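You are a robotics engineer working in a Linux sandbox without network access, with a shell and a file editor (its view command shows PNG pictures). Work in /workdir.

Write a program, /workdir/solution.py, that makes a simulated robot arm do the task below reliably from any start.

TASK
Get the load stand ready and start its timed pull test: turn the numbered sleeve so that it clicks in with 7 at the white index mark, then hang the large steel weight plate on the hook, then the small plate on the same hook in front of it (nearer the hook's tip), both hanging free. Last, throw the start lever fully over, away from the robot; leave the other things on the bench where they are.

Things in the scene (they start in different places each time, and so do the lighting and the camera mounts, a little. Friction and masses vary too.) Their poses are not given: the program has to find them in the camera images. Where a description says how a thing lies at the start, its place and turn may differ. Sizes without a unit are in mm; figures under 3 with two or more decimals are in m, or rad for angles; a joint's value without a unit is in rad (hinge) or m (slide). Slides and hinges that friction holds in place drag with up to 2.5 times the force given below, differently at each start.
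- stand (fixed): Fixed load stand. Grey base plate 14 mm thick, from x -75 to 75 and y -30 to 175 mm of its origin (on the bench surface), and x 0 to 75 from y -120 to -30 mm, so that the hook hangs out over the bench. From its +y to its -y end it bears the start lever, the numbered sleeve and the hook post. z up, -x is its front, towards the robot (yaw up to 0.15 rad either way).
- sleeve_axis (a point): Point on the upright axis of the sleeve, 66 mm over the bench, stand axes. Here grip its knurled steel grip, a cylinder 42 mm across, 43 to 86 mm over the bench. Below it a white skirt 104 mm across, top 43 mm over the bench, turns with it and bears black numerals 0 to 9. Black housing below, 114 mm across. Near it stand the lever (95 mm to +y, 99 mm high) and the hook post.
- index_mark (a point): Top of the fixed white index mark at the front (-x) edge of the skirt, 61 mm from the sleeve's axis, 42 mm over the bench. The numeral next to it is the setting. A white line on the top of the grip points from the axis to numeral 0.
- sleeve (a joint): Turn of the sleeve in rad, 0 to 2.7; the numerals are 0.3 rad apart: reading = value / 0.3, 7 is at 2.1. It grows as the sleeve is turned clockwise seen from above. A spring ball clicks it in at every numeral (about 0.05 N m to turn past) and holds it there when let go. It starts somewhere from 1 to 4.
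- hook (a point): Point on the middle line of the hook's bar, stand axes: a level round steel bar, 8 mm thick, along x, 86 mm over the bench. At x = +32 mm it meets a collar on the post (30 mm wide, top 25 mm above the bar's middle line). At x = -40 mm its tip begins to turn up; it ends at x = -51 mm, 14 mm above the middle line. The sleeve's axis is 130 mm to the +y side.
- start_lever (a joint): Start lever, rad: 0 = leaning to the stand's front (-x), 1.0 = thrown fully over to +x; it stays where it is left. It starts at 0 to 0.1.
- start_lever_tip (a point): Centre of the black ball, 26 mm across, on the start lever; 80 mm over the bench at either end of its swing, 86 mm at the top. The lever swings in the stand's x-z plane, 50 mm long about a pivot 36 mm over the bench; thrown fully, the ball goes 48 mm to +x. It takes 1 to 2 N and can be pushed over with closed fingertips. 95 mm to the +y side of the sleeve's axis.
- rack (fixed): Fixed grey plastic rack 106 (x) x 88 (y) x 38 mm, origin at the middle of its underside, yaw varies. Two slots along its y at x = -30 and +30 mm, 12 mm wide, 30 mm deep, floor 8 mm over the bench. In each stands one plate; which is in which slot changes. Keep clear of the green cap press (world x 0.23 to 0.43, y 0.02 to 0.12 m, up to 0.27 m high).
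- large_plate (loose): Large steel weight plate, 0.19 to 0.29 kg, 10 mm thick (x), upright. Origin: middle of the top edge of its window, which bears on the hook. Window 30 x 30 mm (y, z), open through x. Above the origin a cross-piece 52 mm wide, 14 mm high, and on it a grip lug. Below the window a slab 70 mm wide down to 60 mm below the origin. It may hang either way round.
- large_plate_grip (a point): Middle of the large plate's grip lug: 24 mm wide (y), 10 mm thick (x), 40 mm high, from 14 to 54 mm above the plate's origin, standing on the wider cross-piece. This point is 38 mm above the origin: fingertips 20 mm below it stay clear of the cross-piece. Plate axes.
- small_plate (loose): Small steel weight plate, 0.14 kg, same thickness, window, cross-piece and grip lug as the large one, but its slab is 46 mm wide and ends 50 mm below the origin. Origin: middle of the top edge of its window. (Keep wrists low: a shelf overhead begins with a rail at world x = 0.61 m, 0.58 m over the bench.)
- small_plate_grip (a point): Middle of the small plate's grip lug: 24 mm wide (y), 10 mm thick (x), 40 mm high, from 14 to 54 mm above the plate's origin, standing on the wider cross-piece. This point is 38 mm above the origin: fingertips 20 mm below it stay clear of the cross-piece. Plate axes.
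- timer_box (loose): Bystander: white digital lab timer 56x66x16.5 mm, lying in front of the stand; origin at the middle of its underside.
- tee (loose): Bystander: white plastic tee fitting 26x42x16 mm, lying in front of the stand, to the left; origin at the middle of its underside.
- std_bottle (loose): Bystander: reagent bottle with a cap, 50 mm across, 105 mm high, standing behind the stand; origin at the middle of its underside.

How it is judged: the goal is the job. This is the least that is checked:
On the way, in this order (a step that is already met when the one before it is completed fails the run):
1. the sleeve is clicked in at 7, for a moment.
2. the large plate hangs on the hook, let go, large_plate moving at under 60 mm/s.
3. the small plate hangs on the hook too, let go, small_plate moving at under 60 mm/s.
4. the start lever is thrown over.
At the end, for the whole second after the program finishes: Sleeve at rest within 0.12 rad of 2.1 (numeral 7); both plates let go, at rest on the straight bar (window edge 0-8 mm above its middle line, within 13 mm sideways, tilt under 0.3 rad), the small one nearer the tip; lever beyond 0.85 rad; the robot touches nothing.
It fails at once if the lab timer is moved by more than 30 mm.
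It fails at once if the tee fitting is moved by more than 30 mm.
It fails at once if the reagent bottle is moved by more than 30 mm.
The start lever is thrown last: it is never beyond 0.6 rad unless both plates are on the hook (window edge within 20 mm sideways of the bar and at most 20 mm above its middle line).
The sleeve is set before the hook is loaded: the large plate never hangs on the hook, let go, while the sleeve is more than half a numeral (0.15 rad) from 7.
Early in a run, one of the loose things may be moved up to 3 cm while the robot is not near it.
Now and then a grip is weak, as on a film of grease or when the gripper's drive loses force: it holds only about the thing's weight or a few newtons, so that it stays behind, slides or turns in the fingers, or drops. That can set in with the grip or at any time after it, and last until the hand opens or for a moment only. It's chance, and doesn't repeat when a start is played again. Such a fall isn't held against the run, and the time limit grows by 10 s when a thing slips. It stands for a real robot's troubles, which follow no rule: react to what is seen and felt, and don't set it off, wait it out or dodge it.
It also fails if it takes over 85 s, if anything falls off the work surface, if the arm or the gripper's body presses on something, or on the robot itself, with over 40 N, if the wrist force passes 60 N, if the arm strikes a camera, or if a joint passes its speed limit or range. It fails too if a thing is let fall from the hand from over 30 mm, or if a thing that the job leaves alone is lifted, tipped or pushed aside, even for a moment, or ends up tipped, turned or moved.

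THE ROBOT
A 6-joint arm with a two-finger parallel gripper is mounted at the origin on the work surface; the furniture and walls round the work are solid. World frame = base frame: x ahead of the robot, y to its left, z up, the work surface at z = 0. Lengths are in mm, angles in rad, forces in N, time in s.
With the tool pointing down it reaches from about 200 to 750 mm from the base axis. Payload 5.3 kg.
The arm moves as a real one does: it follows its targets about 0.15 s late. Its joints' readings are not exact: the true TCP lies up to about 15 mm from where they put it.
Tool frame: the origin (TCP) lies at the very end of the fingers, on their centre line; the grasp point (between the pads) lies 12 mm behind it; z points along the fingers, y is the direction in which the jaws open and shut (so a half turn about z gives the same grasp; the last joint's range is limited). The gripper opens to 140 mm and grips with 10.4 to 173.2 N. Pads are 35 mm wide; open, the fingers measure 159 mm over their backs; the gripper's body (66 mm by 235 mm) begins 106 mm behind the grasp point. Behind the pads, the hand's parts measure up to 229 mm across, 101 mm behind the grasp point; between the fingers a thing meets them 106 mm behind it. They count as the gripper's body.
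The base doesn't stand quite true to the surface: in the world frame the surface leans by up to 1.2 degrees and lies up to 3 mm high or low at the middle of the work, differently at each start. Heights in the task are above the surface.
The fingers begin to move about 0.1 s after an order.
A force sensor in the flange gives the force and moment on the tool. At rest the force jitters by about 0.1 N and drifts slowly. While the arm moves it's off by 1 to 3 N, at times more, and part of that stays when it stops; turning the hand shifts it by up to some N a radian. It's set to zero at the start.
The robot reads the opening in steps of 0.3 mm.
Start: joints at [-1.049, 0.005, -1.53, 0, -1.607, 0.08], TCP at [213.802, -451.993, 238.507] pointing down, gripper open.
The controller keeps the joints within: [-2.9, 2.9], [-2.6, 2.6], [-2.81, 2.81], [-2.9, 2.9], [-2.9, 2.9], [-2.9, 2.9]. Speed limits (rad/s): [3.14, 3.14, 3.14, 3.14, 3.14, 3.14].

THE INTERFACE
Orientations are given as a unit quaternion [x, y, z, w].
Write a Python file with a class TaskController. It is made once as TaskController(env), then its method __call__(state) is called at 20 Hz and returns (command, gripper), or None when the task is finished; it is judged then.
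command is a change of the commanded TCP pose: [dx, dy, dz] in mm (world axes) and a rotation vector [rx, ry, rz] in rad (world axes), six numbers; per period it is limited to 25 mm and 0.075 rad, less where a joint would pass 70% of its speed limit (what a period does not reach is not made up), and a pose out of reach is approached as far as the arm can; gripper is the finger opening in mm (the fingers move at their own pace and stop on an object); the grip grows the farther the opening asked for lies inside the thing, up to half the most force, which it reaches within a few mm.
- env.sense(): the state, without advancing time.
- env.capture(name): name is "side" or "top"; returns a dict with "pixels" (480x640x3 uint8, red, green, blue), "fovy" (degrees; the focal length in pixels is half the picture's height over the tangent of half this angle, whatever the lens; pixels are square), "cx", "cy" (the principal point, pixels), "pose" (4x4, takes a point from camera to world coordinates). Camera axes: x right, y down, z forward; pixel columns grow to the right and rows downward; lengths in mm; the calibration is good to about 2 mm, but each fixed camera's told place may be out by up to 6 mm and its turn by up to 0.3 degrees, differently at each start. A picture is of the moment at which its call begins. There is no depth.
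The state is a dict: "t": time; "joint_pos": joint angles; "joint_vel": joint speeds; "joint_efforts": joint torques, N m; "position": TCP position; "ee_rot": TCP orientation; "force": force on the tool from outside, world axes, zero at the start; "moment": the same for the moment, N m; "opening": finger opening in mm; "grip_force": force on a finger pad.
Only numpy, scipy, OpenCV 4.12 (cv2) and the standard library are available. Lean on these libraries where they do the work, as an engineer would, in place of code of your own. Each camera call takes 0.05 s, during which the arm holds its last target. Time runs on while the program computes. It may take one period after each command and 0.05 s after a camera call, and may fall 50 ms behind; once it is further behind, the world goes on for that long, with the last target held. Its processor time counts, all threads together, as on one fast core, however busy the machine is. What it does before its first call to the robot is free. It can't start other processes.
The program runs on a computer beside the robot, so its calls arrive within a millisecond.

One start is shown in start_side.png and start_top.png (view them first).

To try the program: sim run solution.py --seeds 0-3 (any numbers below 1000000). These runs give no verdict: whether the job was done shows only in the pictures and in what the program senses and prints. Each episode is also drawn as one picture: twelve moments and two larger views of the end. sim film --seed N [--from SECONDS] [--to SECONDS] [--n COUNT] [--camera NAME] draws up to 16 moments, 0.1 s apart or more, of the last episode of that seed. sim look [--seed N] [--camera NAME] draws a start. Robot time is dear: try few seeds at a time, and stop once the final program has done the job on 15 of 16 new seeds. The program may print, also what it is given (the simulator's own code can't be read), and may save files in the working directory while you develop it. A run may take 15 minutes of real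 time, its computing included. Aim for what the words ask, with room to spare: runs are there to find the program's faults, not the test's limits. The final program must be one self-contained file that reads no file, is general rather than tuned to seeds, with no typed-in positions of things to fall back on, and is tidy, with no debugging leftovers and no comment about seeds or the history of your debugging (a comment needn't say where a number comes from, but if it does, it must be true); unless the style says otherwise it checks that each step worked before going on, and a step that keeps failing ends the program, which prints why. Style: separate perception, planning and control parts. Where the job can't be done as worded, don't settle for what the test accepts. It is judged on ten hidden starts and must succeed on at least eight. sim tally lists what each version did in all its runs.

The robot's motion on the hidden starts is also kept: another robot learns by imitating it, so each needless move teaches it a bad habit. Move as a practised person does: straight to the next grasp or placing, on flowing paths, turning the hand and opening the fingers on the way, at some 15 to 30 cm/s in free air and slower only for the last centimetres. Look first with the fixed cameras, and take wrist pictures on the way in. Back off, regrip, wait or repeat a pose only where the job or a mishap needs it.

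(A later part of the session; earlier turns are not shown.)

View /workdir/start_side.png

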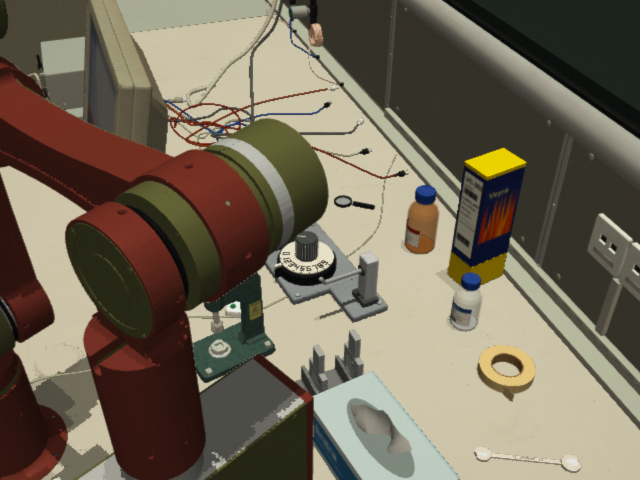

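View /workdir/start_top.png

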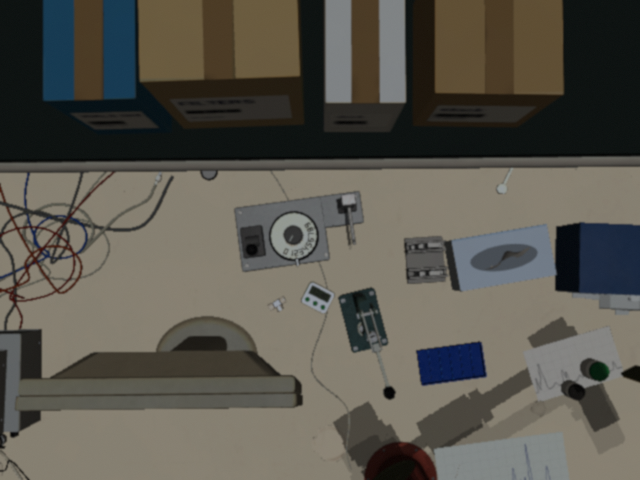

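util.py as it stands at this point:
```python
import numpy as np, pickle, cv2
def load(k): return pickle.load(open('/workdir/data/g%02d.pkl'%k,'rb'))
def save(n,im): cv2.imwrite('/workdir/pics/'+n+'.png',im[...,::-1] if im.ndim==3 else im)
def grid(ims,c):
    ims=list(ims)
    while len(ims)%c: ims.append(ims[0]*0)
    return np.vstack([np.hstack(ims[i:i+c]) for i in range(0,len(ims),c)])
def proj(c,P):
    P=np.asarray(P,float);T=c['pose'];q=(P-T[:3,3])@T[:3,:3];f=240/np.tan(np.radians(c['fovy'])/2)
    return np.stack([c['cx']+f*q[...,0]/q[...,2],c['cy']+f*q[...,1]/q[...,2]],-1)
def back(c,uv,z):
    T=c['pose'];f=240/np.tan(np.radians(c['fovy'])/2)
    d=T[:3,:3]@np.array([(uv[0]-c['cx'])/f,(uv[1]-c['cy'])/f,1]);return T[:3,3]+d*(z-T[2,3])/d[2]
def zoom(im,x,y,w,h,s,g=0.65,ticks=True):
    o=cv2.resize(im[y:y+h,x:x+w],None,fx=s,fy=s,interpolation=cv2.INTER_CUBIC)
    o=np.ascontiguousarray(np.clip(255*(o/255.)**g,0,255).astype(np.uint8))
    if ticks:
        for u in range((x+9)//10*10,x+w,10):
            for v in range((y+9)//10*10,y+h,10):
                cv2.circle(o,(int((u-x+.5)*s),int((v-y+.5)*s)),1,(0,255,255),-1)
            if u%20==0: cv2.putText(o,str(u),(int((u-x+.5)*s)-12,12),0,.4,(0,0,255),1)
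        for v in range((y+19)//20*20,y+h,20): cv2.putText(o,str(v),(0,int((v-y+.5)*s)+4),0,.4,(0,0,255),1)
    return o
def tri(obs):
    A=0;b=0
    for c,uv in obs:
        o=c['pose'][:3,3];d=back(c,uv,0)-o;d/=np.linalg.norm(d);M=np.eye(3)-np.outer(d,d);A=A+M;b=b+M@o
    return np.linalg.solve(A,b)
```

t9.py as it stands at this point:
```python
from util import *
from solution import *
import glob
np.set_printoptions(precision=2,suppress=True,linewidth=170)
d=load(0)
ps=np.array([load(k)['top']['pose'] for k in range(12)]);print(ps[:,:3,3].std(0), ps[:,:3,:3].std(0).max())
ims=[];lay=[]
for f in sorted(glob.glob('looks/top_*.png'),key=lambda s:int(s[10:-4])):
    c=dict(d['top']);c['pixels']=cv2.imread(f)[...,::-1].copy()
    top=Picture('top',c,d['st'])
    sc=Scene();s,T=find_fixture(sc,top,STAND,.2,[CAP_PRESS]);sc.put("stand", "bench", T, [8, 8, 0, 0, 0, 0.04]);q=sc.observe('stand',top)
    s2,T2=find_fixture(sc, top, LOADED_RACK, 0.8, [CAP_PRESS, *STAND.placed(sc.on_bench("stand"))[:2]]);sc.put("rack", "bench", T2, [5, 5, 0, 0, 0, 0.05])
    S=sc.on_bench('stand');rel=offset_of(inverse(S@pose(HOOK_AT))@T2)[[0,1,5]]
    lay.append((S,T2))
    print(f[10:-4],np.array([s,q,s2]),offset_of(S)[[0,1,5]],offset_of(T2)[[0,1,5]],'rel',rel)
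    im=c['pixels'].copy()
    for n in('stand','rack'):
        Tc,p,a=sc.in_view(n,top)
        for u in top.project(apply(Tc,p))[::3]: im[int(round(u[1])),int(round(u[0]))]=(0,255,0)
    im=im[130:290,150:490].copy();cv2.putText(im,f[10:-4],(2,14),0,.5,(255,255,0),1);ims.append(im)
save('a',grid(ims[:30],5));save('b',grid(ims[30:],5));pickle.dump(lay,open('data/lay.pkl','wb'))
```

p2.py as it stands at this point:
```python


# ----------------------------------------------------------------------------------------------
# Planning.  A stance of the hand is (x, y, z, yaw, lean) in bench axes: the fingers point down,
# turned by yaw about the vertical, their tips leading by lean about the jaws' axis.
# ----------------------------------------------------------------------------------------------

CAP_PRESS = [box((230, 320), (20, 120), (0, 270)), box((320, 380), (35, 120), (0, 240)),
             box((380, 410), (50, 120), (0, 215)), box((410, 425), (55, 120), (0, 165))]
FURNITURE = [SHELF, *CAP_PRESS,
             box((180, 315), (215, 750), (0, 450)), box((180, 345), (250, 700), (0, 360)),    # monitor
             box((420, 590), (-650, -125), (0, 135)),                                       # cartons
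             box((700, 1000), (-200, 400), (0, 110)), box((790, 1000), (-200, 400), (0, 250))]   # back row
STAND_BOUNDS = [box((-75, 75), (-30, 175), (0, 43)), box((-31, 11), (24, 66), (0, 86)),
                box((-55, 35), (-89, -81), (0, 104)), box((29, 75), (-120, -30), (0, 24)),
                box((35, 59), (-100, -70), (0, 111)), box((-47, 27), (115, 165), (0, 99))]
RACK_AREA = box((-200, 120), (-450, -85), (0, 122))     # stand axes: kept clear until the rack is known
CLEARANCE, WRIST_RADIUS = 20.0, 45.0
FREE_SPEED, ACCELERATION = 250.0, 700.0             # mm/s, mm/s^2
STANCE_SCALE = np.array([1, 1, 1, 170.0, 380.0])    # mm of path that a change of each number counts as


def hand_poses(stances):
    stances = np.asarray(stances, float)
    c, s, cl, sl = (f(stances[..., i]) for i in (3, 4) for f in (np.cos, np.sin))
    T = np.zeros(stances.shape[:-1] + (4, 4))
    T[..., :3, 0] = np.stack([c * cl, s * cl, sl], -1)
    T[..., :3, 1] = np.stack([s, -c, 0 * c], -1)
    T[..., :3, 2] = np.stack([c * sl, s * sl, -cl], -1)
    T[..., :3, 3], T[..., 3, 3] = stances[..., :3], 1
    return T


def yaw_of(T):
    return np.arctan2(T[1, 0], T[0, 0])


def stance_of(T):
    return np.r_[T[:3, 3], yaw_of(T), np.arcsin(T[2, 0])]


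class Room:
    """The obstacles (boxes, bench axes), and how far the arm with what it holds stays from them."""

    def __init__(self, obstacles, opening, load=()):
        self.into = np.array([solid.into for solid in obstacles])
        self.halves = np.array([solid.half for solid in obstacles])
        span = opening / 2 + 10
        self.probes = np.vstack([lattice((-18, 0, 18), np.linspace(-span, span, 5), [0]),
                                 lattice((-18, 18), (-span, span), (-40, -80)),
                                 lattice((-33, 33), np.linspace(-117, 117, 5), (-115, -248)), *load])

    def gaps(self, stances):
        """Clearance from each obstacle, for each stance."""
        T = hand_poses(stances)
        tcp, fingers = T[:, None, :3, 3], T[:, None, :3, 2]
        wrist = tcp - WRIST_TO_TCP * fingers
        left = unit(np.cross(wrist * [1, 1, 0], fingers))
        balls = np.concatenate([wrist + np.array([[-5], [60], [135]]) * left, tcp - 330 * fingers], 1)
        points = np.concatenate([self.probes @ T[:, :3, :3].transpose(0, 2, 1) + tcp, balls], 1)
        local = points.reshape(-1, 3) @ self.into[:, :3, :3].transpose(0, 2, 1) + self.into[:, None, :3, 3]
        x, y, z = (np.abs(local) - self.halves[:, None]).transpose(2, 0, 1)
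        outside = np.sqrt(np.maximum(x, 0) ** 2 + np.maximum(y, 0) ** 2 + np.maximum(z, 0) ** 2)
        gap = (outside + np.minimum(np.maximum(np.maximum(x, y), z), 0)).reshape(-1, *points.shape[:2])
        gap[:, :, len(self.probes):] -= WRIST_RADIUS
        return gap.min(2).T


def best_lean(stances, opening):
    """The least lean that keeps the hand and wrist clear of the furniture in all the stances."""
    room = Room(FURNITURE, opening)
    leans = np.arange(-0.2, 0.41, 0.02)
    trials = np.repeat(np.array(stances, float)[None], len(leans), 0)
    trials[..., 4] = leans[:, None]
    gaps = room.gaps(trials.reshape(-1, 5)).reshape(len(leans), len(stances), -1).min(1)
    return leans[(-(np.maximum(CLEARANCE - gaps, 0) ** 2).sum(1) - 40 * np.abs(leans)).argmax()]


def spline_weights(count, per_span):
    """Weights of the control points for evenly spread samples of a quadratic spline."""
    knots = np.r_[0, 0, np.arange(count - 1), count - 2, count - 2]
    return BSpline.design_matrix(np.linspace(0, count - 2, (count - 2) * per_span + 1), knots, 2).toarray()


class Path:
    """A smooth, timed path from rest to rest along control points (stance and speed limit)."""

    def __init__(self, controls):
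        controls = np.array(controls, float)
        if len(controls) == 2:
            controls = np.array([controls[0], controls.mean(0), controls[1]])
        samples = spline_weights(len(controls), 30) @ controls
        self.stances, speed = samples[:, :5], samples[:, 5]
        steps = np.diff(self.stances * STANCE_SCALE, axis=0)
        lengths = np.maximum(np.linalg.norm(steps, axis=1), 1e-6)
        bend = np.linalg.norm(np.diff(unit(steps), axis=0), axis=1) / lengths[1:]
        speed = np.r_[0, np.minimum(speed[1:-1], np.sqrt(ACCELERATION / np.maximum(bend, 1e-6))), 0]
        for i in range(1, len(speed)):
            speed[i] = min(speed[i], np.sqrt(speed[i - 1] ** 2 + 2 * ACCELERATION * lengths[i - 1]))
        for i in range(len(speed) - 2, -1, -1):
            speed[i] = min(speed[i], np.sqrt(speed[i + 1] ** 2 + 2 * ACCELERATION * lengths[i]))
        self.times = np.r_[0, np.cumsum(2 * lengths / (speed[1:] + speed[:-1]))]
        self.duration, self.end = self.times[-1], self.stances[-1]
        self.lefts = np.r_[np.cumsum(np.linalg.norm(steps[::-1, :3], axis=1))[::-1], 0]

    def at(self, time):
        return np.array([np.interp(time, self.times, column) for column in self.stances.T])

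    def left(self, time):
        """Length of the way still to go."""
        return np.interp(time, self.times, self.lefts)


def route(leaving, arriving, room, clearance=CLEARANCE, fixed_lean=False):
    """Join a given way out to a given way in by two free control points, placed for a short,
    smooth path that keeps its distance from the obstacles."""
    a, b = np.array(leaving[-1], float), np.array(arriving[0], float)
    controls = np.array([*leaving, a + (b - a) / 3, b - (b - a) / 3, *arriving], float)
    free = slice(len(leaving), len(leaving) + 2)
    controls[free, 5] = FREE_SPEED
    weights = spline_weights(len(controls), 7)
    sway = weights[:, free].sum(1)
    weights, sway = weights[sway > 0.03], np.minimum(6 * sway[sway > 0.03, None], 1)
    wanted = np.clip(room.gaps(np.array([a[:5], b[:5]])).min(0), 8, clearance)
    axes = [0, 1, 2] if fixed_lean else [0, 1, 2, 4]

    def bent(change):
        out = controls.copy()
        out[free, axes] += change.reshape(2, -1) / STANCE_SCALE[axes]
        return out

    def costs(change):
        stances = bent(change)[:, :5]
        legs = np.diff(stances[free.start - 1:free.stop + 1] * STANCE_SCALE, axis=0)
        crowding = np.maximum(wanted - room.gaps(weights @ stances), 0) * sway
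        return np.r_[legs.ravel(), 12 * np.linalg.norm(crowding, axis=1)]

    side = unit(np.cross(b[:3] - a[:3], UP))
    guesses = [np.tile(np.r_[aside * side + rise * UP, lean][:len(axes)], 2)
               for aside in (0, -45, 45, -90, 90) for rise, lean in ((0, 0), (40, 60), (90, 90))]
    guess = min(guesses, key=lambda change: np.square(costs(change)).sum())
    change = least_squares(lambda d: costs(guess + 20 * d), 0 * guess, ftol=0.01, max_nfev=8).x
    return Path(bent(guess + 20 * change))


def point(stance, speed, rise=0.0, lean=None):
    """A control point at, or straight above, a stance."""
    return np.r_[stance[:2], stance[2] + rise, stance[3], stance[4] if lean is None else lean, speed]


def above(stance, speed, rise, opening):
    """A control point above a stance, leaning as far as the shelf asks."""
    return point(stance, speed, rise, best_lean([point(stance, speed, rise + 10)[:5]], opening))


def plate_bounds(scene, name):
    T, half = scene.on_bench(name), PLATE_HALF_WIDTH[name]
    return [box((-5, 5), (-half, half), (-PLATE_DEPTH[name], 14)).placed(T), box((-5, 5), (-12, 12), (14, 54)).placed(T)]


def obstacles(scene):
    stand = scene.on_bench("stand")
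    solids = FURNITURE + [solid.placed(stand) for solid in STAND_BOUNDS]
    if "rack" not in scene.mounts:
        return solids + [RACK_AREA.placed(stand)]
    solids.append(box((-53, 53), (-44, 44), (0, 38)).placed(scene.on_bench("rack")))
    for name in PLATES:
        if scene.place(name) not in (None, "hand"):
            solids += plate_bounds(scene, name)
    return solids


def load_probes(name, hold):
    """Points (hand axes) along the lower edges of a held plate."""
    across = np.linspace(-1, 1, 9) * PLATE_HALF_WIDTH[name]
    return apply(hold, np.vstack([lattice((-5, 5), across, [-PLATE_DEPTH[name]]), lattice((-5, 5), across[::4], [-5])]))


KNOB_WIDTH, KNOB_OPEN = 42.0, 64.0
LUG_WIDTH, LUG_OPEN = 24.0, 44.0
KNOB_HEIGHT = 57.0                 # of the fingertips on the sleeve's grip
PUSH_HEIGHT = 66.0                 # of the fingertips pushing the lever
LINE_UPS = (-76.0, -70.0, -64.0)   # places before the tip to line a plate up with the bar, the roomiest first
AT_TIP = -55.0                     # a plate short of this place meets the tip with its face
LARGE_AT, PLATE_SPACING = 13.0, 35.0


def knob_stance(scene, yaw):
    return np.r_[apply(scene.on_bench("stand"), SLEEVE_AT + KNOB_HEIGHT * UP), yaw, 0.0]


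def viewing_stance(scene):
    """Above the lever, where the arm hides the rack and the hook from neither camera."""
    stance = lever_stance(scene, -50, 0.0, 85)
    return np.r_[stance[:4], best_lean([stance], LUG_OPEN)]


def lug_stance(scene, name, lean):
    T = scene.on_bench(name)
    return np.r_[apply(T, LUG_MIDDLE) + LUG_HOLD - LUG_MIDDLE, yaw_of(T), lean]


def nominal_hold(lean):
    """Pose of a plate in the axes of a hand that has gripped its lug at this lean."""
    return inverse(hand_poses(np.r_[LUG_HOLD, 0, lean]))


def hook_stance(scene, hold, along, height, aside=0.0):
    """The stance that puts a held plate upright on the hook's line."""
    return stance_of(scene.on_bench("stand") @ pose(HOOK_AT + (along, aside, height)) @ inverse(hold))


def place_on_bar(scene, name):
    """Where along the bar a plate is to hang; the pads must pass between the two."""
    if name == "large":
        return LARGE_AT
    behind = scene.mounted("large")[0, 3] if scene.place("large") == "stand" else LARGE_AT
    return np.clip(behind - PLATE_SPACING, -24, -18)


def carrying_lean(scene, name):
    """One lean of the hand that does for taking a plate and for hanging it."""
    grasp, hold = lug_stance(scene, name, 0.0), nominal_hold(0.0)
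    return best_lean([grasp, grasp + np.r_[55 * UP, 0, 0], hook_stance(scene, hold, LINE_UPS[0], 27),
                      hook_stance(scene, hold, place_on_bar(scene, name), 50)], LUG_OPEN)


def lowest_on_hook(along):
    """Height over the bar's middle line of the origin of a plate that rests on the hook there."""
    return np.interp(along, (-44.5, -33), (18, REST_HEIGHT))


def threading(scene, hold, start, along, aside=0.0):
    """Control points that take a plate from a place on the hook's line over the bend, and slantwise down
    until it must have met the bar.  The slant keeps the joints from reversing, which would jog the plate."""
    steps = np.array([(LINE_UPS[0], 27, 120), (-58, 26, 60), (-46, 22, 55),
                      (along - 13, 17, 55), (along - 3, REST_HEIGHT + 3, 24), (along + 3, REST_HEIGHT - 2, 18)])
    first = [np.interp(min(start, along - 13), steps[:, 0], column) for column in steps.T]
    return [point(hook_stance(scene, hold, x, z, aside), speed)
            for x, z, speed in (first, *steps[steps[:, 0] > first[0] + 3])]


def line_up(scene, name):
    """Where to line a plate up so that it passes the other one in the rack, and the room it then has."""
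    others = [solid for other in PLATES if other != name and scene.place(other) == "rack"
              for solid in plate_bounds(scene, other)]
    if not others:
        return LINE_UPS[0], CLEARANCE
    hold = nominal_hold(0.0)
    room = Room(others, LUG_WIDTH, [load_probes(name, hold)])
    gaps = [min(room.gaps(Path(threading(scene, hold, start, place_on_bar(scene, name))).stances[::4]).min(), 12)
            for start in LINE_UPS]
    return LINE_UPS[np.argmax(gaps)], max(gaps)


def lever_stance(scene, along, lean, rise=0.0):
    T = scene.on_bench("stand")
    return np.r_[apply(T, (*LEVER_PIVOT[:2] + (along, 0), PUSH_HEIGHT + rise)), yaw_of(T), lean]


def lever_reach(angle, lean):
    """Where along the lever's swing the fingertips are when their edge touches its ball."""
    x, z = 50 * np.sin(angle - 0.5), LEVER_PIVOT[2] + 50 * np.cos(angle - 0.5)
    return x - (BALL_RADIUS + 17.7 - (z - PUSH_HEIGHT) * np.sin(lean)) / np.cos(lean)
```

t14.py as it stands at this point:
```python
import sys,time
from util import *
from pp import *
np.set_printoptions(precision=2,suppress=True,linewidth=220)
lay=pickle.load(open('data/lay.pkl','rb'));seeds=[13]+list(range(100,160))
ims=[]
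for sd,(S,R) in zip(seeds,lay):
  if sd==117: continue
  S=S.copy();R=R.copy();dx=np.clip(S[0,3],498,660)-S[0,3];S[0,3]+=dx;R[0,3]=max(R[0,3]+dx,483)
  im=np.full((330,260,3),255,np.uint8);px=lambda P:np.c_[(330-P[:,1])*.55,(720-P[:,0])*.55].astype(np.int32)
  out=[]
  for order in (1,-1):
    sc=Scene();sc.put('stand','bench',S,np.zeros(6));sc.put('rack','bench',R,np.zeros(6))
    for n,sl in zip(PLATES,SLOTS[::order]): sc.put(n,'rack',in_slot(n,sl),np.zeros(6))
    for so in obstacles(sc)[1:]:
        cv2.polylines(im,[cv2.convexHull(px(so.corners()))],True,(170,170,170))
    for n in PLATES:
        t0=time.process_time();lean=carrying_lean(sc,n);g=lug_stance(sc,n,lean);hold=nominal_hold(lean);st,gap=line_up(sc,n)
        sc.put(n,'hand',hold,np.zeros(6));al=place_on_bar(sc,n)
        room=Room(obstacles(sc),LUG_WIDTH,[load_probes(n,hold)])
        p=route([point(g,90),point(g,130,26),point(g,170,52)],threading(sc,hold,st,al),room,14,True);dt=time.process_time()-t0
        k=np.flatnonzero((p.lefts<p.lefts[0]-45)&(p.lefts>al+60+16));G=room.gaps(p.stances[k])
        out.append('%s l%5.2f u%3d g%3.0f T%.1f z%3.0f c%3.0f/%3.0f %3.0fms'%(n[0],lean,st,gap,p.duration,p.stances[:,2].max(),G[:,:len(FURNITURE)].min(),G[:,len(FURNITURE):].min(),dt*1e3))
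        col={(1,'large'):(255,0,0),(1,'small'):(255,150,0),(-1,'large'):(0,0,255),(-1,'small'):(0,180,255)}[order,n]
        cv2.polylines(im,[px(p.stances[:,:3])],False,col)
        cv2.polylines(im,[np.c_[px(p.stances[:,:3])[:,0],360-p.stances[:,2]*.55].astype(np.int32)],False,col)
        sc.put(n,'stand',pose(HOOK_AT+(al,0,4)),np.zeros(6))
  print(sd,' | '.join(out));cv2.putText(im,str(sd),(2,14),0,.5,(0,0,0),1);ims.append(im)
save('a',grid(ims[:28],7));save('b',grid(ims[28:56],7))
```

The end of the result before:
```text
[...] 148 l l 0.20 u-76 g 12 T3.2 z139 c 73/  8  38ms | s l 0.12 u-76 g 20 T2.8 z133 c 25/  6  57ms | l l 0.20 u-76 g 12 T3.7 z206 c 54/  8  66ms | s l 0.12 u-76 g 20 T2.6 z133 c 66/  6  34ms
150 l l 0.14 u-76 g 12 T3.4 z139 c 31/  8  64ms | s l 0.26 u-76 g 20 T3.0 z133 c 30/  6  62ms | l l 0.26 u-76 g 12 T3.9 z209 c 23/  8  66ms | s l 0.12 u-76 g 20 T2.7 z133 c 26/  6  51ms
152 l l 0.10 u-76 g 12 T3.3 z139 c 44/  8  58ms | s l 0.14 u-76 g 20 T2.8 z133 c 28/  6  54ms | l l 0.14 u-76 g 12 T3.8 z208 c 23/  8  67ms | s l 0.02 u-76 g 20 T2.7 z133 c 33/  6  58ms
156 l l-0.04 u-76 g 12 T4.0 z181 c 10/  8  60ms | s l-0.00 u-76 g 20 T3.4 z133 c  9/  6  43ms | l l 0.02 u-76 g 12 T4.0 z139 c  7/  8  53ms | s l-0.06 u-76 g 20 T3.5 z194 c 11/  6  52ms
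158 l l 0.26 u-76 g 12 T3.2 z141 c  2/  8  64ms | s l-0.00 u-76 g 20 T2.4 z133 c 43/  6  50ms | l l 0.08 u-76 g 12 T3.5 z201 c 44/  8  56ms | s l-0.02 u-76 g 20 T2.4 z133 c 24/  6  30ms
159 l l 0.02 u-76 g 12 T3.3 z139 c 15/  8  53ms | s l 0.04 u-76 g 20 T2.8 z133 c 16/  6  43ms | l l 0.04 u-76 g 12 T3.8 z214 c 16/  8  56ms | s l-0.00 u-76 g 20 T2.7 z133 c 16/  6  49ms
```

```bash
cd /workdir && cat > t9.py <<'E'
from util import *
from pp import *
import glob
np.set_printoptions(precision=2,suppress=True,linewidth=170)
d=load(0);ref=d['top']['pixels']
def g(im):
    a=cv2.cvtColor(im,cv2.COLOR_RGB2GRAY).astype(np.float32);a=np.log(a+15);return a-cv2.GaussianBlur(a,(0,0),3)
R=g(ref);P=[(30,230),(80,230),(130,200),(60,270),(455,357),(430,357),(365,330),(590,360),(500,440),(330,440),(205,325),(320,370)]
lay=[]
for f in sorted(glob.glob('looks/top_*.png'),key=lambda s:int(s[10:-4])):
    im=cv2.imread(f)[...,::-1].copy();G=cv2.copyMakeBorder(g(im),60,60,60,60,cv2.BORDER_CONSTANT);Q=[]
    for u,v in P:
        m=cv2.matchTemplate(G[v-22+60-50:v+22+60+50,u-22+60-50:u+22+60+50],R[v-22:v+22,u-22:u+22],cv2.TM_CCOEFF_NORMED);j,i=np.unravel_index(m.argmax(),m.shape);Q.append((u+i-50,v+j-50))
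    A,inl=cv2.estimateAffinePartial2D(np.float32(Q),np.float32(P),ransacReprojThreshold=3)
    c=dict(d['top']);c['pixels']=cv2.warpAffine(im,A,(640,480),flags=cv2.INTER_CUBIC,borderMode=cv2.BORDER_REPLICATE)
    top=Picture('top',c,d['st'])
    sc=Scene();s,T=find_fixture(sc,top,STAND,.2,CAP_PRESS);sc.put("stand", "bench", T, [8, 8, 0, 0, 0, 0.04]);q=sc.observe('stand',top)
    s2,T2=find_fixture(sc, top, LOADED_RACK, 0.8, [*CAP_PRESS, *STAND.placed(sc.on_bench("stand"))[:2]])
    S=sc.on_bench('stand');lay.append((S,T2))
    print(f[10:-4],inl.sum(),np.array([s,q,s2]),offset_of(S)[[0,1,5]],offset_of(T2)[[0,1,5]])
pickle.dump(lay,open('data/lay.pkl','wb'))
E
python3 t9.py
```

```text
13 10 [1.03 0.62 0.8 ] [639.83 150.84   0.11] [547.92   6.     0.6 ]
100 11 [1.13 0.49 0.9 ] [541.45 258.9   -0.05] [536.3   51.79   0.05]
101 10 [1.15 0.63 0.83] [616.59 168.31   0.02] [492.71 -28.84   0.3 ]
102 11 [1.07 0.48 0.84] [563.78 187.7   -0.02] [508.98 -39.77   0.1 ]
103 11 [1.09 0.6  0.77] [531.05 188.45   0.1 ] [520.45 -65.09   0.1 ]
104 8 [1.04 0.51 0.84] [568.61 288.83   0.04] [522.79 -21.37   0.15]
105 9 [1.16 0.58 0.81] [535.51 245.04  -0.06] [485.99 -60.81  -0.3 ]
106 11 [0.93 0.54 0.65] [575.7  226.76   0.11] [596.61 -77.53   0.4 ]
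107 10 [1.08 0.48 0.87] [553.61 296.84  -0.09] [536.52 -37.42   0.1 ]
108 7 [1.08 0.52 0.9 ] [587.52 270.5   -0.02] [543.24  58.87   0.6 ]
109 9 [1.19 0.66 0.8 ] [645.67 158.63  -0.06] [476.38 -17.47   0.35]
110 12 [1.03 0.6  0.82] [532.99 188.23  -0.07] [515.77 -67.94  -0.15]
111 9 [1.05 0.69 0.7 ] [534.78 254.71   0.04] [515.83 -63.14   0.25]
112 10 [1.12 0.68 0.86] [550.03 185.82  -0.07] [508.99 -56.18  -0.2 ]
113 10 [1.14 0.6  0.71] [617.88 123.14   0.1 ] [502.14 -69.99   0.25]
114 10 [0.97 0.59 0.85] [654.98 205.62   0.06] [619.3  -24.21   0.15]
115 11 [1.16 0.61 0.94] [575.08 281.93   0.05] [580.03  35.65   0.3 ]
116 10 [0.97 0.64 0.85] [650.85 189.3    0.13] [566.35   1.06   0.1 ]
117 8 [0.75 0.49 0.44] [601.11 171.93  -0.03] [698.66 227.92   0.1 ]
118 9 [1.04 0.59 0.88] [580.54 275.28  -0.04] [540.9   58.72   0.75]
119 11 [1.13 0.59 0.94] [636.49 129.81  -0.13] [538.73  -1.09   0.  ]
120 9 [0.92 0.65 0.8 ] [673.89  81.07   0.04] [545.72 -33.45   0.25]
121 9 [1.07 0.62 0.76] [627.65 155.47  -0.1 ] [503.96 -66.87   0.  ]
122 12 [1.12 0.58 0.86] [550.77 206.69  -0.03] [575.61 -17.18   0.65]
123 10 [0.85 0.6  0.74] [617.94  84.81   0.13] [515.88 -70.11  -0.3 ]
124 10 [1.06 0.56 0.81] [578.11 256.52   0.13] [508.98  22.34   0.25]
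125 8 [1.12 0.59 0.81] [568.41 237.44  -0.15] [497.58  17.88   0.25]
126 10 [1.1  0.59 0.86] [619.9  111.47   0.03] [486.   -70.02   0.  ]
127 10 [1.1  0.64 0.79] [578.96 297.89  -0.01] [488.2   -5.46  -0.15]
128 10 [1.13 0.62 0.88] [551.9  239.8   -0.04] [490.31  10.36   0.6 ]
129 10 [1.1  0.57 0.85] [586.52 201.68   0.11] [564.11   5.64  -0.15]
130 9 [1.09 0.56 0.78] [552.06 219.69  -0.04] [492.78  19.85   0.45]
131 10 [1.09 0.51 0.87] [630.91 179.25  -0.11] [582.57 -33.24   0.05]
132 9 [0.69 0.51 0.77] [571.69 301.62   0.1 ] [561.67  58.45   0.5 ]
133 10 [0.74 0.6  0.77] [555.91 289.48   0.13] [492.56  33.36  -0.15]
134 8 [0.91 0.64 0.81] [595.83 199.47   0.14] [513.56  17.76  -0.05]
135 10 [0.99 0.57 0.92] [603.98 275.31   0.14] [534.03  49.49   0.4 ]
136 9 [1.16 0.62 0.87] [580.6  218.49   0.1 ] [543.39 -14.69   0.05]
137 10 [1.2  0.64 0.74] [646.74 109.43   0.01] [511.21 -65.63   0.2 ]
138 11 [1.11 0.64 0.8 ] [549.98 305.86  -0.1 ] [520.29 -12.96   0.1 ]
139 8 [1.17 0.66 0.86] [586.68 205.2   -0.1 ] [586.94  -0.95  -0.1 ]
140 10 [0.9  0.65 0.8 ] [554.6  205.4   -0.14] [485.89 -35.25   0.5 ]
141 11 [0.82 0.56 0.77] [566.38 287.11  -0.02] [534.1   26.48   0.4 ]
142 11 [1.11 0.63 0.99] [535.16 232.81   0.13] [619.14  -1.03  -0.3 ]
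143 10 [1.07 0.57 0.89] [587.12 303.31   0.1 ] [495.14  26.82   0.5 ]
144 10 [1.12 0.58 0.74] [604.53 185.49  -0.13] [495.31 -69.73   0.2 ]
145 10 [1.17 0.61 0.89] [535.66 158.8   -0.04] [513.57 -63.24  -0.1 ]
146 10 [1.03 0.53 0.69] [530.25 207.47  -0.06] [472.05 -42.65  -0.15]
147 9 [1.15 0.6  0.87] [623.42 203.41   0.01] [582.51  -3.53  -0.15]
148 7 [1.09 0.52 0.89] [593.64 254.52   0.04] [547.89  26.88  -0.3 ]
149 10 [1.08 0.54 0.81] [595.97 216.8    0.14] [522.9  -73.53  -0.05]
150 9 [1.17 0.61 0.98] [587.42 146.64  -0.1 ] [616.76 -55.61   0.  ]
151 10 [1.01 0.63 0.48] [523.57 224.91   0.05] [499.69 -35.37   0.3 ]
152 10 [1.16 0.64 0.96] [572.06 275.74  -0.1 ] [566.17  74.69   0.15]
153 7 [1.03 0.6  0.78] [564.66 268.63   0.1 ] [520.24  56.48   0.1 ]
154 10 [0.94 0.66 0.87] [556.29 299.13  -0.02] [534.12  10.17   0.05]
155 9 [0.93 0.63 0.84] [663.54 164.23   0.04] [614.77 -38.03   0.5 ]
156 10 [0.98 0.57 0.86] [528.44 291.22  -0.12] [508.9  -68.04  -0.05]
157 10 [1.12 0.59 0.84] [546.27 209.09   0.02] [525.06 -65.81  -0.25]
158 8 [1.19 0.66 0.8 ] [563.42 112.53   0.05] [490.55 -53.54   0.1 ]
159 9 [1.16 0.63 0.87] [544.22 208.93  -0.07] [536.5   -5.04   0.15]
```

```bash
cd /workdir && python3 - <<'E'
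s=open('p2.py').read()
def rep(a,b):
    global s
    assert s.count(a)==1,a
    s=s.replace(a,b)
i=s.index('def best_lean(');j=s.index('def spline_weights')
s=s[:i]+'''def lean_costs(stances, opening):
    """For each of the leans, a cost for leaning and for coming near the furniture in any of the stances."""
    trials = np.repeat(np.array(stances, float)[None], len(LEANS), 0)
    trials[..., 4] = LEANS[:, None]
    gaps = Room(FURNITURE, opening).gaps(trials.reshape(-1, 5)).reshape(len(LEANS), len(stances), -1).min(1)
    return np.square(np.maximum(CLEARANCE - gaps, 0)).sum(1) + 100 * np.abs(LEANS)


def best_lean(stances, opening):
    return LEANS[lean_costs(stances, opening).argmin()]


'''+s[j:]
rep('''FREE_SPEED,''' if False else '''CLEARANCE, WRIST_RADIUS = 20.0, 45.0
''','''CLEARANCE, WRIST_RADIUS = 20.0, 45.0
LEANS = np.arange(-0.2, 0.41, 0.02)
''')
rep("lattice((-33, 33), np.linspace(-117, 117, 5), (-115, -248)), *load])","lattice((-33, 33), np.linspace(-117, 117, 9), [-118]),\n                                 lattice((-33, 33), (-117, 0, 117), (-160, -248)), *load])")
i=s.index('def carrying_lean(');j=s.index('def lowest_on_hook')
s=s[:i]+'''def plan_grasp(scene, name):
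    """One lean of the hand, and one height on the lug, that do for taking a plate and for hanging it."""
    hold, rises = nominal_hold(0.0), (0.0, 6.0, 12.0)
    grasp, lined_up = lug_stance(scene, name), hook_stance(scene, hold, LINE_UPS[0], 27)
    way = np.array([grasp, *np.linspace(np.r_[grasp[:2], lined_up[2], grasp[3:]], lined_up, 4),
                    hook_stance(scene, hold, place_on_bar(scene, name), 20)])
    costs = np.array([lean_costs(way + np.r_[rise * UP, 0, 0], LUG_OPEN) + 5 * rise for rise in rises])
    i, j = np.unravel_index(costs.argmin(), costs.shape)
    return LEANS[j], rises[i]


'''+s[j:]
rep('''def lug_stance(scene, name, lean):
    T = scene.on_bench(name)
    return np.r_[apply(T, LUG_MIDDLE) + LUG_HOLD - LUG_MIDDLE, yaw_of(T), lean]''','''def lug_stance(scene, name, lean=0.0, rise=0.0):
    T = scene.on_bench(name)
    return np.r_[apply(T, LUG_MIDDLE) + LUG_HOLD - LUG_MIDDLE + rise * UP, yaw_of(T), lean]''')
open('p2.py','w').write(s)
s=open('t14.py').read()
rep("lean=carrying_lean(sc,n);g=lug_stance(sc,n,lean);hold=nominal_hold(lean);","lean,rise=plan_grasp(sc,n);g=lug_stance(sc,n,lean,rise);hold=nominal_hold(lean)@pose(-rise*UP);")
rep("S=S.copy();R=R.copy();dx=np.clip(S[0,3],498,660)-S[0,3];S[0,3]+=dx;R[0,3]=max(R[0,3]+dx,483)","pass")
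rep("'%s l%5.2f u","'%s r%d l%5.2f u");rep("(n[0],lean","(n[0],rise,lean")
rep("G[:,:len(FURNITURE)].min()","room.gaps(p.stances)[:,:len(FURNITURE)].min()")
open('t14.py','w').write(s)
E
cat p1.py p2.py > pp.py; python3 t14.py | python3 -c "
import sys,re
for l in sys.stdin:
    z=[int(x) for x in re.findall(r' z *(\d+)',l)];c=[int(x) for x in re.findall(r' c *(-?\d+)/',l)];o=[int(x) for x in re.findall(r'/ *(-?\d+)',l)];le=[float(x) for x in re.findall(r' l( ?-?0\.\d+)',l)]
    if max(z)>180 or min(c)<12 or min(o)<5 or min(le)<-.03 or max(le)>.33 or 'r6' in l or 'r12' in l or 'u-70' in l: print(l,end='')
"
```

```text
13 l r0 l 0.30 u-64 g  6 T3.9 z223 c  2/  2  86ms | s r0 l 0.18 u-76 g 20 T2.4 z133 c 30/  6  48ms | l r0 l 0.26 u-76 g 12 T3.1 z139 c 15/  8  52ms | s r0 l 0.16 u-76 g 20 T2.5 z133 c  5/  6  47ms
100 l r0 l 0.02 u-76 g 12 T3.3 z139 c 19/  8  88ms | s r0 l 0.06 u-76 g 20 T2.8 z133 c 19/  6  65ms | l r0 l 0.06 u-76 g 12 T3.8 z207 c 19/  8  87ms | s r0 l-0.00 u-76 g 20 T2.6 z133 c 20/  6  77ms
101 l r0 l 0.18 u-76 g 12 T3.4 z161 c -2/  8  76ms | s r0 l 0.12 u-76 g 20 T2.5 z133 c 31/  6  48ms | l r0 l 0.18 u-76 g 12 T3.1 z139 c 26/  8  52ms | s r12 l 0.16 u-76 g 20 T2.7 z150 c -0/  6  52ms
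103 l r0 l 0.02 u-76 g 12 T3.4 z139 c 22/  8  45ms | s r0 l 0.04 u-76 g 20 T2.8 z133 c 21/  6  71ms | l r0 l 0.04 u-76 g 12 T3.8 z206 c 19/  8  76ms | s r0 l-0.00 u-76 g 20 T2.8 z133 c 22/  6  43ms
105 l r0 l-0.00 u-76 g 12 T3.6 z146 c 12/  8  92ms | s r0 l-0.00 u-76 g 20 T3.1 z133 c 12/  6  78ms | l r0 l-0.00 u-76 g 12 T3.8 z139 c 11/  8  84ms | s r0 l-0.00 u-76 g 20 T3.2 z187 c 12/  6  91ms
106 l r12 l 0.14 u-76 g 12 T3.7 z151 c  2/  8  58ms | s r0 l 0.28 u-76 g 20 T3.1 z133 c 27/  6  70ms | l r0 l 0.28 u-76 g 12 T3.7 z139 c 24/  8  83ms | s r0 l 0.12 u-76 g 20 T3.1 z133 c  7/  6  58ms
108 l r0 l 0.10 u-76 g 12 T3.4 z139 c  6/  8  51ms | s r0 l 0.06 u-76 g 20 T2.8 z133 c 25/  6  72ms | l r0 l 0.12 u-76 g 12 T3.4 z139 c 29/  8  79ms | s r0 l 0.04 u-76 g 20 T2.8 z133 c 11/  6  49ms
109 l r12 l 0.40 u-76 g 12 T3.5 z178 c-16/  8  77ms | s r0 l 0.14 u-76 g 20 T2.6 z133 c  8/  6  48ms | l r0 l 0.22 u-76 g 12 T3.2 z139 c -0/  8  51ms | s r0 l 0.14 u-76 g 20 T2.9 z165 c-18/  6  53ms
110 l r0 l-0.00 u-76 g 12 T3.4 z139 c  7/  8  66ms | s r0 l 0.04 u-76 g 20 T3.0 z133 c  8/  6  68ms | l r0 l 0.04 u-76 g 12 T3.8 z198 c  7/  8  80ms | s r0 l-0.00 u-76 g 20 T2.8 z133 c  7/  6  78ms
112 l r0 l 0.02 u-76 g 12 T3.3 z139 c 22/  8  73ms | s r0 l 0.02 u-76 g 20 T2.9 z133 c 23/  6  84ms | l r0 l 0.02 u-76 g 12 T3.8 z208 c 23/  8  89ms | s r0 l-0.00 u-76 g 20 T2.7 z133 c 23/  6  58ms
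114 l r0 l 0.28 u-76 g 12 T3.3 z139 c  7/  8  52ms | s r0 l 0.26 u-76 g 20 T2.7 z133 c 27/  6  81ms | l r0 l 0.28 u-76 g 12 T3.3 z139 c  7/  8  88ms | s r0 l 0.20 u-76 g 20 T2.7 z133 c 29/  6  49ms
116 l r0 l 0.28 u-76 g 12 T3.1 z157 c  4/  8  84ms | s r0 l 0.22 u-76 g 20 T2.4 z133 c 35/  6  53ms | l r0 l 0.28 u-76 g 12 T3.1 z139 c  4/  8  59ms | s r0 l 0.22 u-76 g 20 T2.5 z133 c 35/  6  52ms
118 l r12 l 0.10 u-76 g 12 T3.6 z151 c -1/  8  54ms | s r0 l 0.06 u-76 g 20 T2.9 z133 c 28/  6  80ms | l r0 l 0.10 u-76 g 12 T3.5 z139 c 28/  8  80ms | s r0 l-0.00 u-76 g 20 T2.9 z133 c  5/  6  54ms
119 l r0 l 0.20 u-70 g -4 T3.0 z139 c 28/  4  65ms | s r0 l 0.14 u-76 g 20 T2.4 z133 c 33/  6  72ms | l r0 l 0.20 u-76 g 12 T3.1 z139 c 28/  8  87ms | s r0 l 0.14 u-76 g 20 T2.4 z133 c 33/  6  44ms
120 l r0 l 0.30 u-76 g 12 T3.7 z209 c  1/  8  90ms | s r0 l 0.24 u-76 g 20 T2.3 z133 c 24/  6  51ms | l r0 l 0.32 u-76 g 12 T2.9 z139 c  1/  8  55ms | s r0 l 0.24 u-76 g 20 T2.4 z133 c 14/  6  50ms
121 l r0 l 0.18 u-76 g 12 T3.3 z139 c 10/  8  51ms | s r0 l 0.12 u-76 g 20 T2.7 z133 c 30/  6  47ms | l r0 l 0.20 u-76 g 12 T3.3 z139 c 23/  8  56ms | s r0 l 0.12 u-76 g 20 T2.7 z133 c 17/  6  49ms
123 l r0 l 0.22 u-64 g 12 T3.2 z139 c 29/  7  72ms | s r0 l 0.14 u-76 g 20 T2.5 z133 c 20/  6  47ms | l r0 l 0.22 u-76 g 12 T3.1 z139 c 11/  8  50ms | s r0 l 0.14 u-76 g 20 T2.5 z133 c 27/  6  46ms
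124 l r0 l 0.12 u-76 g 12 T3.3 z139 c -3/  8  51ms | s r0 l 0.04 u-76 g 20 T2.6 z133 c 25/  6  47ms | l r0 l 0.12 u-76 g 12 T3.2 z139 c 26/  8  49ms | s r0 l 0.04 u-76 g 20 T2.7 z133 c  4/  6  47ms
125 l r12 l 0.06 u-76 g 12 T3.4 z151 c  1/  8  52ms | s r0 l-0.00 u-76 g 20 T2.7 z133 c 35/  6  79ms | l r0 l 0.06 u-76 g 12 T3.4 z139 c 31/  8  94ms | s r0 l-0.04 u-76 g 20 T2.8 z133 c  2/  6  54ms
126 l r0 l 0.18 u-76 g 12 T3.2 z139 c  3/  8  84ms | s r0 l 0.12 u-76 g 20 T2.5 z133 c 29/  6  49ms | l r0 l 0.20 u-76 g 12 T3.1 z139 c 20/  8  52ms | s r0 l 0.12 u-76 g 20 T2.6 z133 c  3/  6  47ms
128 l r0 l 0.02 u-76 g 12 T3.5 z140 c-10/  8  58ms | s r0 l-0.06 u-76 g 20 T2.8 z133 c 18/  6  53ms | l r0 l 0.02 u-76 g 12 T3.4 z139 c 10/  8  58ms | s r0 l-0.06 u-76 g 20 T2.9 z141 c -2/  6  59ms
129 l r0 l 0.14 u-76 g 12 T3.1 z139 c 29/  8  65ms | s r0 l 0.12 u-76 g 20 T2.7 z133 c 30/  6  77ms | l r0 l 0.14 u-76 g 12 T3.8 z213 c 29/  8  82ms | s r0 l 0.06 u-76 g 20 T2.5 z133 c 28/  6  55ms
130 l r12 l 0.02 u-76 g 12 T3.3 z151 c  2/  8  51ms | s r0 l-0.00 u-76 g 20 T2.7 z133 c 29/  6  82ms | l r0 l 0.04 u-76 g 12 T3.3 z139 c 25/  8  93ms | s r12 l-0.06 u-76 g 20 T2.7 z145 c -5/  6  51ms
131 l r0 l 0.20 u-76 g 12 T3.3 z139 c 31/  8  58ms | s r0 l 0.18 u-76 g 20 T2.7 z133 c 29/  6  71ms | l r0 l 0.20 u-76 g 12 T3.7 z203 c 31/  8  86ms | s r0 l 0.12 u-76 g 20 T2.6 z133 c 29/  6  58ms
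135 l r0 l 0.18 u-76 g 12 T3.3 z143 c  5/  8  95ms | s r0 l 0.12 u-76 g 20 T2.6 z133 c 32/  6  53ms | l r0 l 0.18 u-76 g 12 T3.2 z139 c 28/  8  56ms | s r0 l 0.10 u-76 g 20 T2.7 z133 c 13/  6  49ms
137 l r0 l 0.24 u-76 g 12 T3.4 z139 c 11/  8  84ms | s r0 l 0.18 u-76 g 20 T2.4 z133 c 32/  6  55ms | l r0 l 0.26 u-76 g 12 T3.1 z139 c 19/  8  60ms | s r0 l 0.18 u-76 g 20 T2.6 z133 c 18/  6  57ms
139 l r0 l 0.10 u-76 g 12 T3.3 z139 c 28/  8  72ms | s r0 l 0.16 u-76 g 20 T2.9 z133 c 26/  6  59ms | l r0 l 0.16 u-76 g 12 T3.8 z207 c 21/  8  78ms | s r0 l 0.02 u-76 g 20 T2.7 z133 c 24/  6  75ms
140 l r12 l 0.24 u-76 g 12 T3.6 z151 c  7/  8  53ms | s r0 l-0.02 u-76 g 20 T2.9 z133 c 19/  6  90ms | l r0 l 0.02 u-76 g 12 T3.5 z140 c 15/  8  77ms | s r0 l 0.10 u-76 g 20 T3.0 z157 c -0/  6  60ms
142 l r0 l 0.12 u-76 g 12 T3.6 z139 c 27/  8  84ms | s r0 l 0.24 u-76 g 20 T3.2 z133 c 24/  6  70ms | l r0 l 0.24 u-76 g 12 T4.1 z215 c 22/  8  81ms | s r0 l 0.12 u-76 g 20 T2.9 z133 c 28/  6  68ms
143 l r0 l 0.14 u-76 g 12 T3.6 z164 c-10/  8  63ms | s r0 l 0.06 u-76 g 20 T2.8 z133 c 21/  6  46ms | l r0 l 0.14 u-76 g 12 T3.5 z139 c 12/  8  49ms | s r12 l 0.04 u-76 g 20 T3.0 z145 c -8/  6  47ms
145 l r0 l-0.00 u-76 g 12 T3.3 z139 c 13/  8  79ms | s r0 l 0.04 u-76 g 20 T2.8 z133 c 14/  6  76ms | l r0 l 0.04 u-76 g 12 T3.7 z207 c 14/  8  95ms | s r0 l-0.00 u-76 g 20 T2.6 z133 c 14/  6  57ms
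146 l r0 l-0.02 u-76 g 12 T3.5 z169 c  7/  8  88ms | s r0 l-0.00 u-76 g 20 T2.8 z133 c  6/  6  76ms | l r0 l-0.00 u-76 g 12 T3.6 z183 c  6/  8  96ms | s r0 l-0.06 u-76 g 20 T3.0 z191 c  7/  6  91ms
147 l r0 l 0.20 u-76 g 12 T3.2 z139 c 30/  8  63ms | s r0 l 0.16 u-76 g 20 T2.7 z133 c 30/  6  76ms | l r0 l 0.20 u-76 g 12 T3.7 z208 c 30/  8  89ms | s r0 l 0.12 u-76 g 20 T2.6 z133 c 27/  6  50ms
148 l r0 l 0.14 u-76 g 12 T3.3 z139 c 27/  8  54ms | s r0 l 0.08 u-76 g 20 T2.8 z133 c 28/  6  87ms | l r0 l 0.14 u-76 g 12 T3.7 z206 c 27/  8  85ms | s r0 l 0.06 u-76 g 20 T2.6 z133 c 26/  6  48ms
150 l r0 l 0.12 u-76 g 12 T3.4 z139 c 20/  8  84ms | s r0 l 0.26 u-76 g 20 T3.0 z133 c 28/  6  79ms | l r0 l 0.26 u-76 g 12 T3.9 z207 c 22/  8  88ms | s r0 l 0.12 u-76 g 20 T2.7 z133 c 24/  6  70ms
151 l r12 l-0.02 u-76 g 12 T3.5 z151 c  4/  8  54ms | s r0 l-0.00 u-76 g 20 T2.8 z133 c 12/  6  60ms | l r0 l-0.00 u-76 g 12 T3.5 z139 c 12/  8  96ms | s r0 l-0.12 u-76 g 20 T2.8 z133 c  9/  6  50ms
152 l r0 l 0.08 u-76 g 12 T3.3 z139 c 32/  8  86ms | s r0 l 0.12 u-76 g 20 T2.8 z133 c 28/  6  82ms | l r0 l 0.12 u-76 g 12 T3.8 z213 c 23/  8  83ms | s r0 l-0.00 u-76 g 20 T2.7 z133 c 32/  6  80ms
155 l r0 l 0.28 u-76 g 12 T3.3 z139 c  3/  8  53ms | s r0 l 0.32 u-76 g 20 T2.6 z133 c 25/  6  69ms | l r0 l 0.32 u-76 g 12 T3.3 z139 c  4/  8  92ms | s r0 l 0.22 u-76 g 20 T2.7 z133 c 32/  6  47ms
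156 l r0 l-0.00 u-76 g 12 T4.0 z139 c  8/  6  66ms | s r0 l 0.02 u-76 g 20 T3.4 z133 c  9/  6  54ms | l r0 l 0.02 u-76 g 12 T4.0 z139 c  8/  7  59ms | s r0 l-0.00 u-76 g 20 T3.3 z133 c  9/  6  61ms
157 l r0 l 0.04 u-76 g 12 T3.5 z139 c 28/  8  61ms | s r0 l 0.06 u-76 g 20 T3.0 z133 c 25/  6  69ms | l r0 l 0.06 u-76 g 12 T3.8 z193 c 17/  8  87ms | s r0 l-0.00 u-76 g 20 T2.9 z133 c 29/  6  54ms
158 l r0 l 0.06 u-76 g 12 T3.0 z139 c -1/  8  50ms | s r0 l-0.00 u-76 g 20 T2.4 z133 c 30/  6  72ms | l r0 l 0.08 u-76 g 12 T3.4 z193 c 30/  8  83ms | s r0 l-0.02 u-76 g 20 T2.4 z133 c  9/  6  49ms
159 l r0 l 0.02 u-76 g 12 T3.3 z139 c 19/  8  73ms | s r0 l 0.04 u-76 g 20 T2.8 z133 c 19/  6  76ms | l r0 l 0.04 u-76 g 12 T3.8 z213 c 19/  8  84ms | s r0 l-0.00 u-76 g 20 T2.7 z133 c 20/  6  75ms
```

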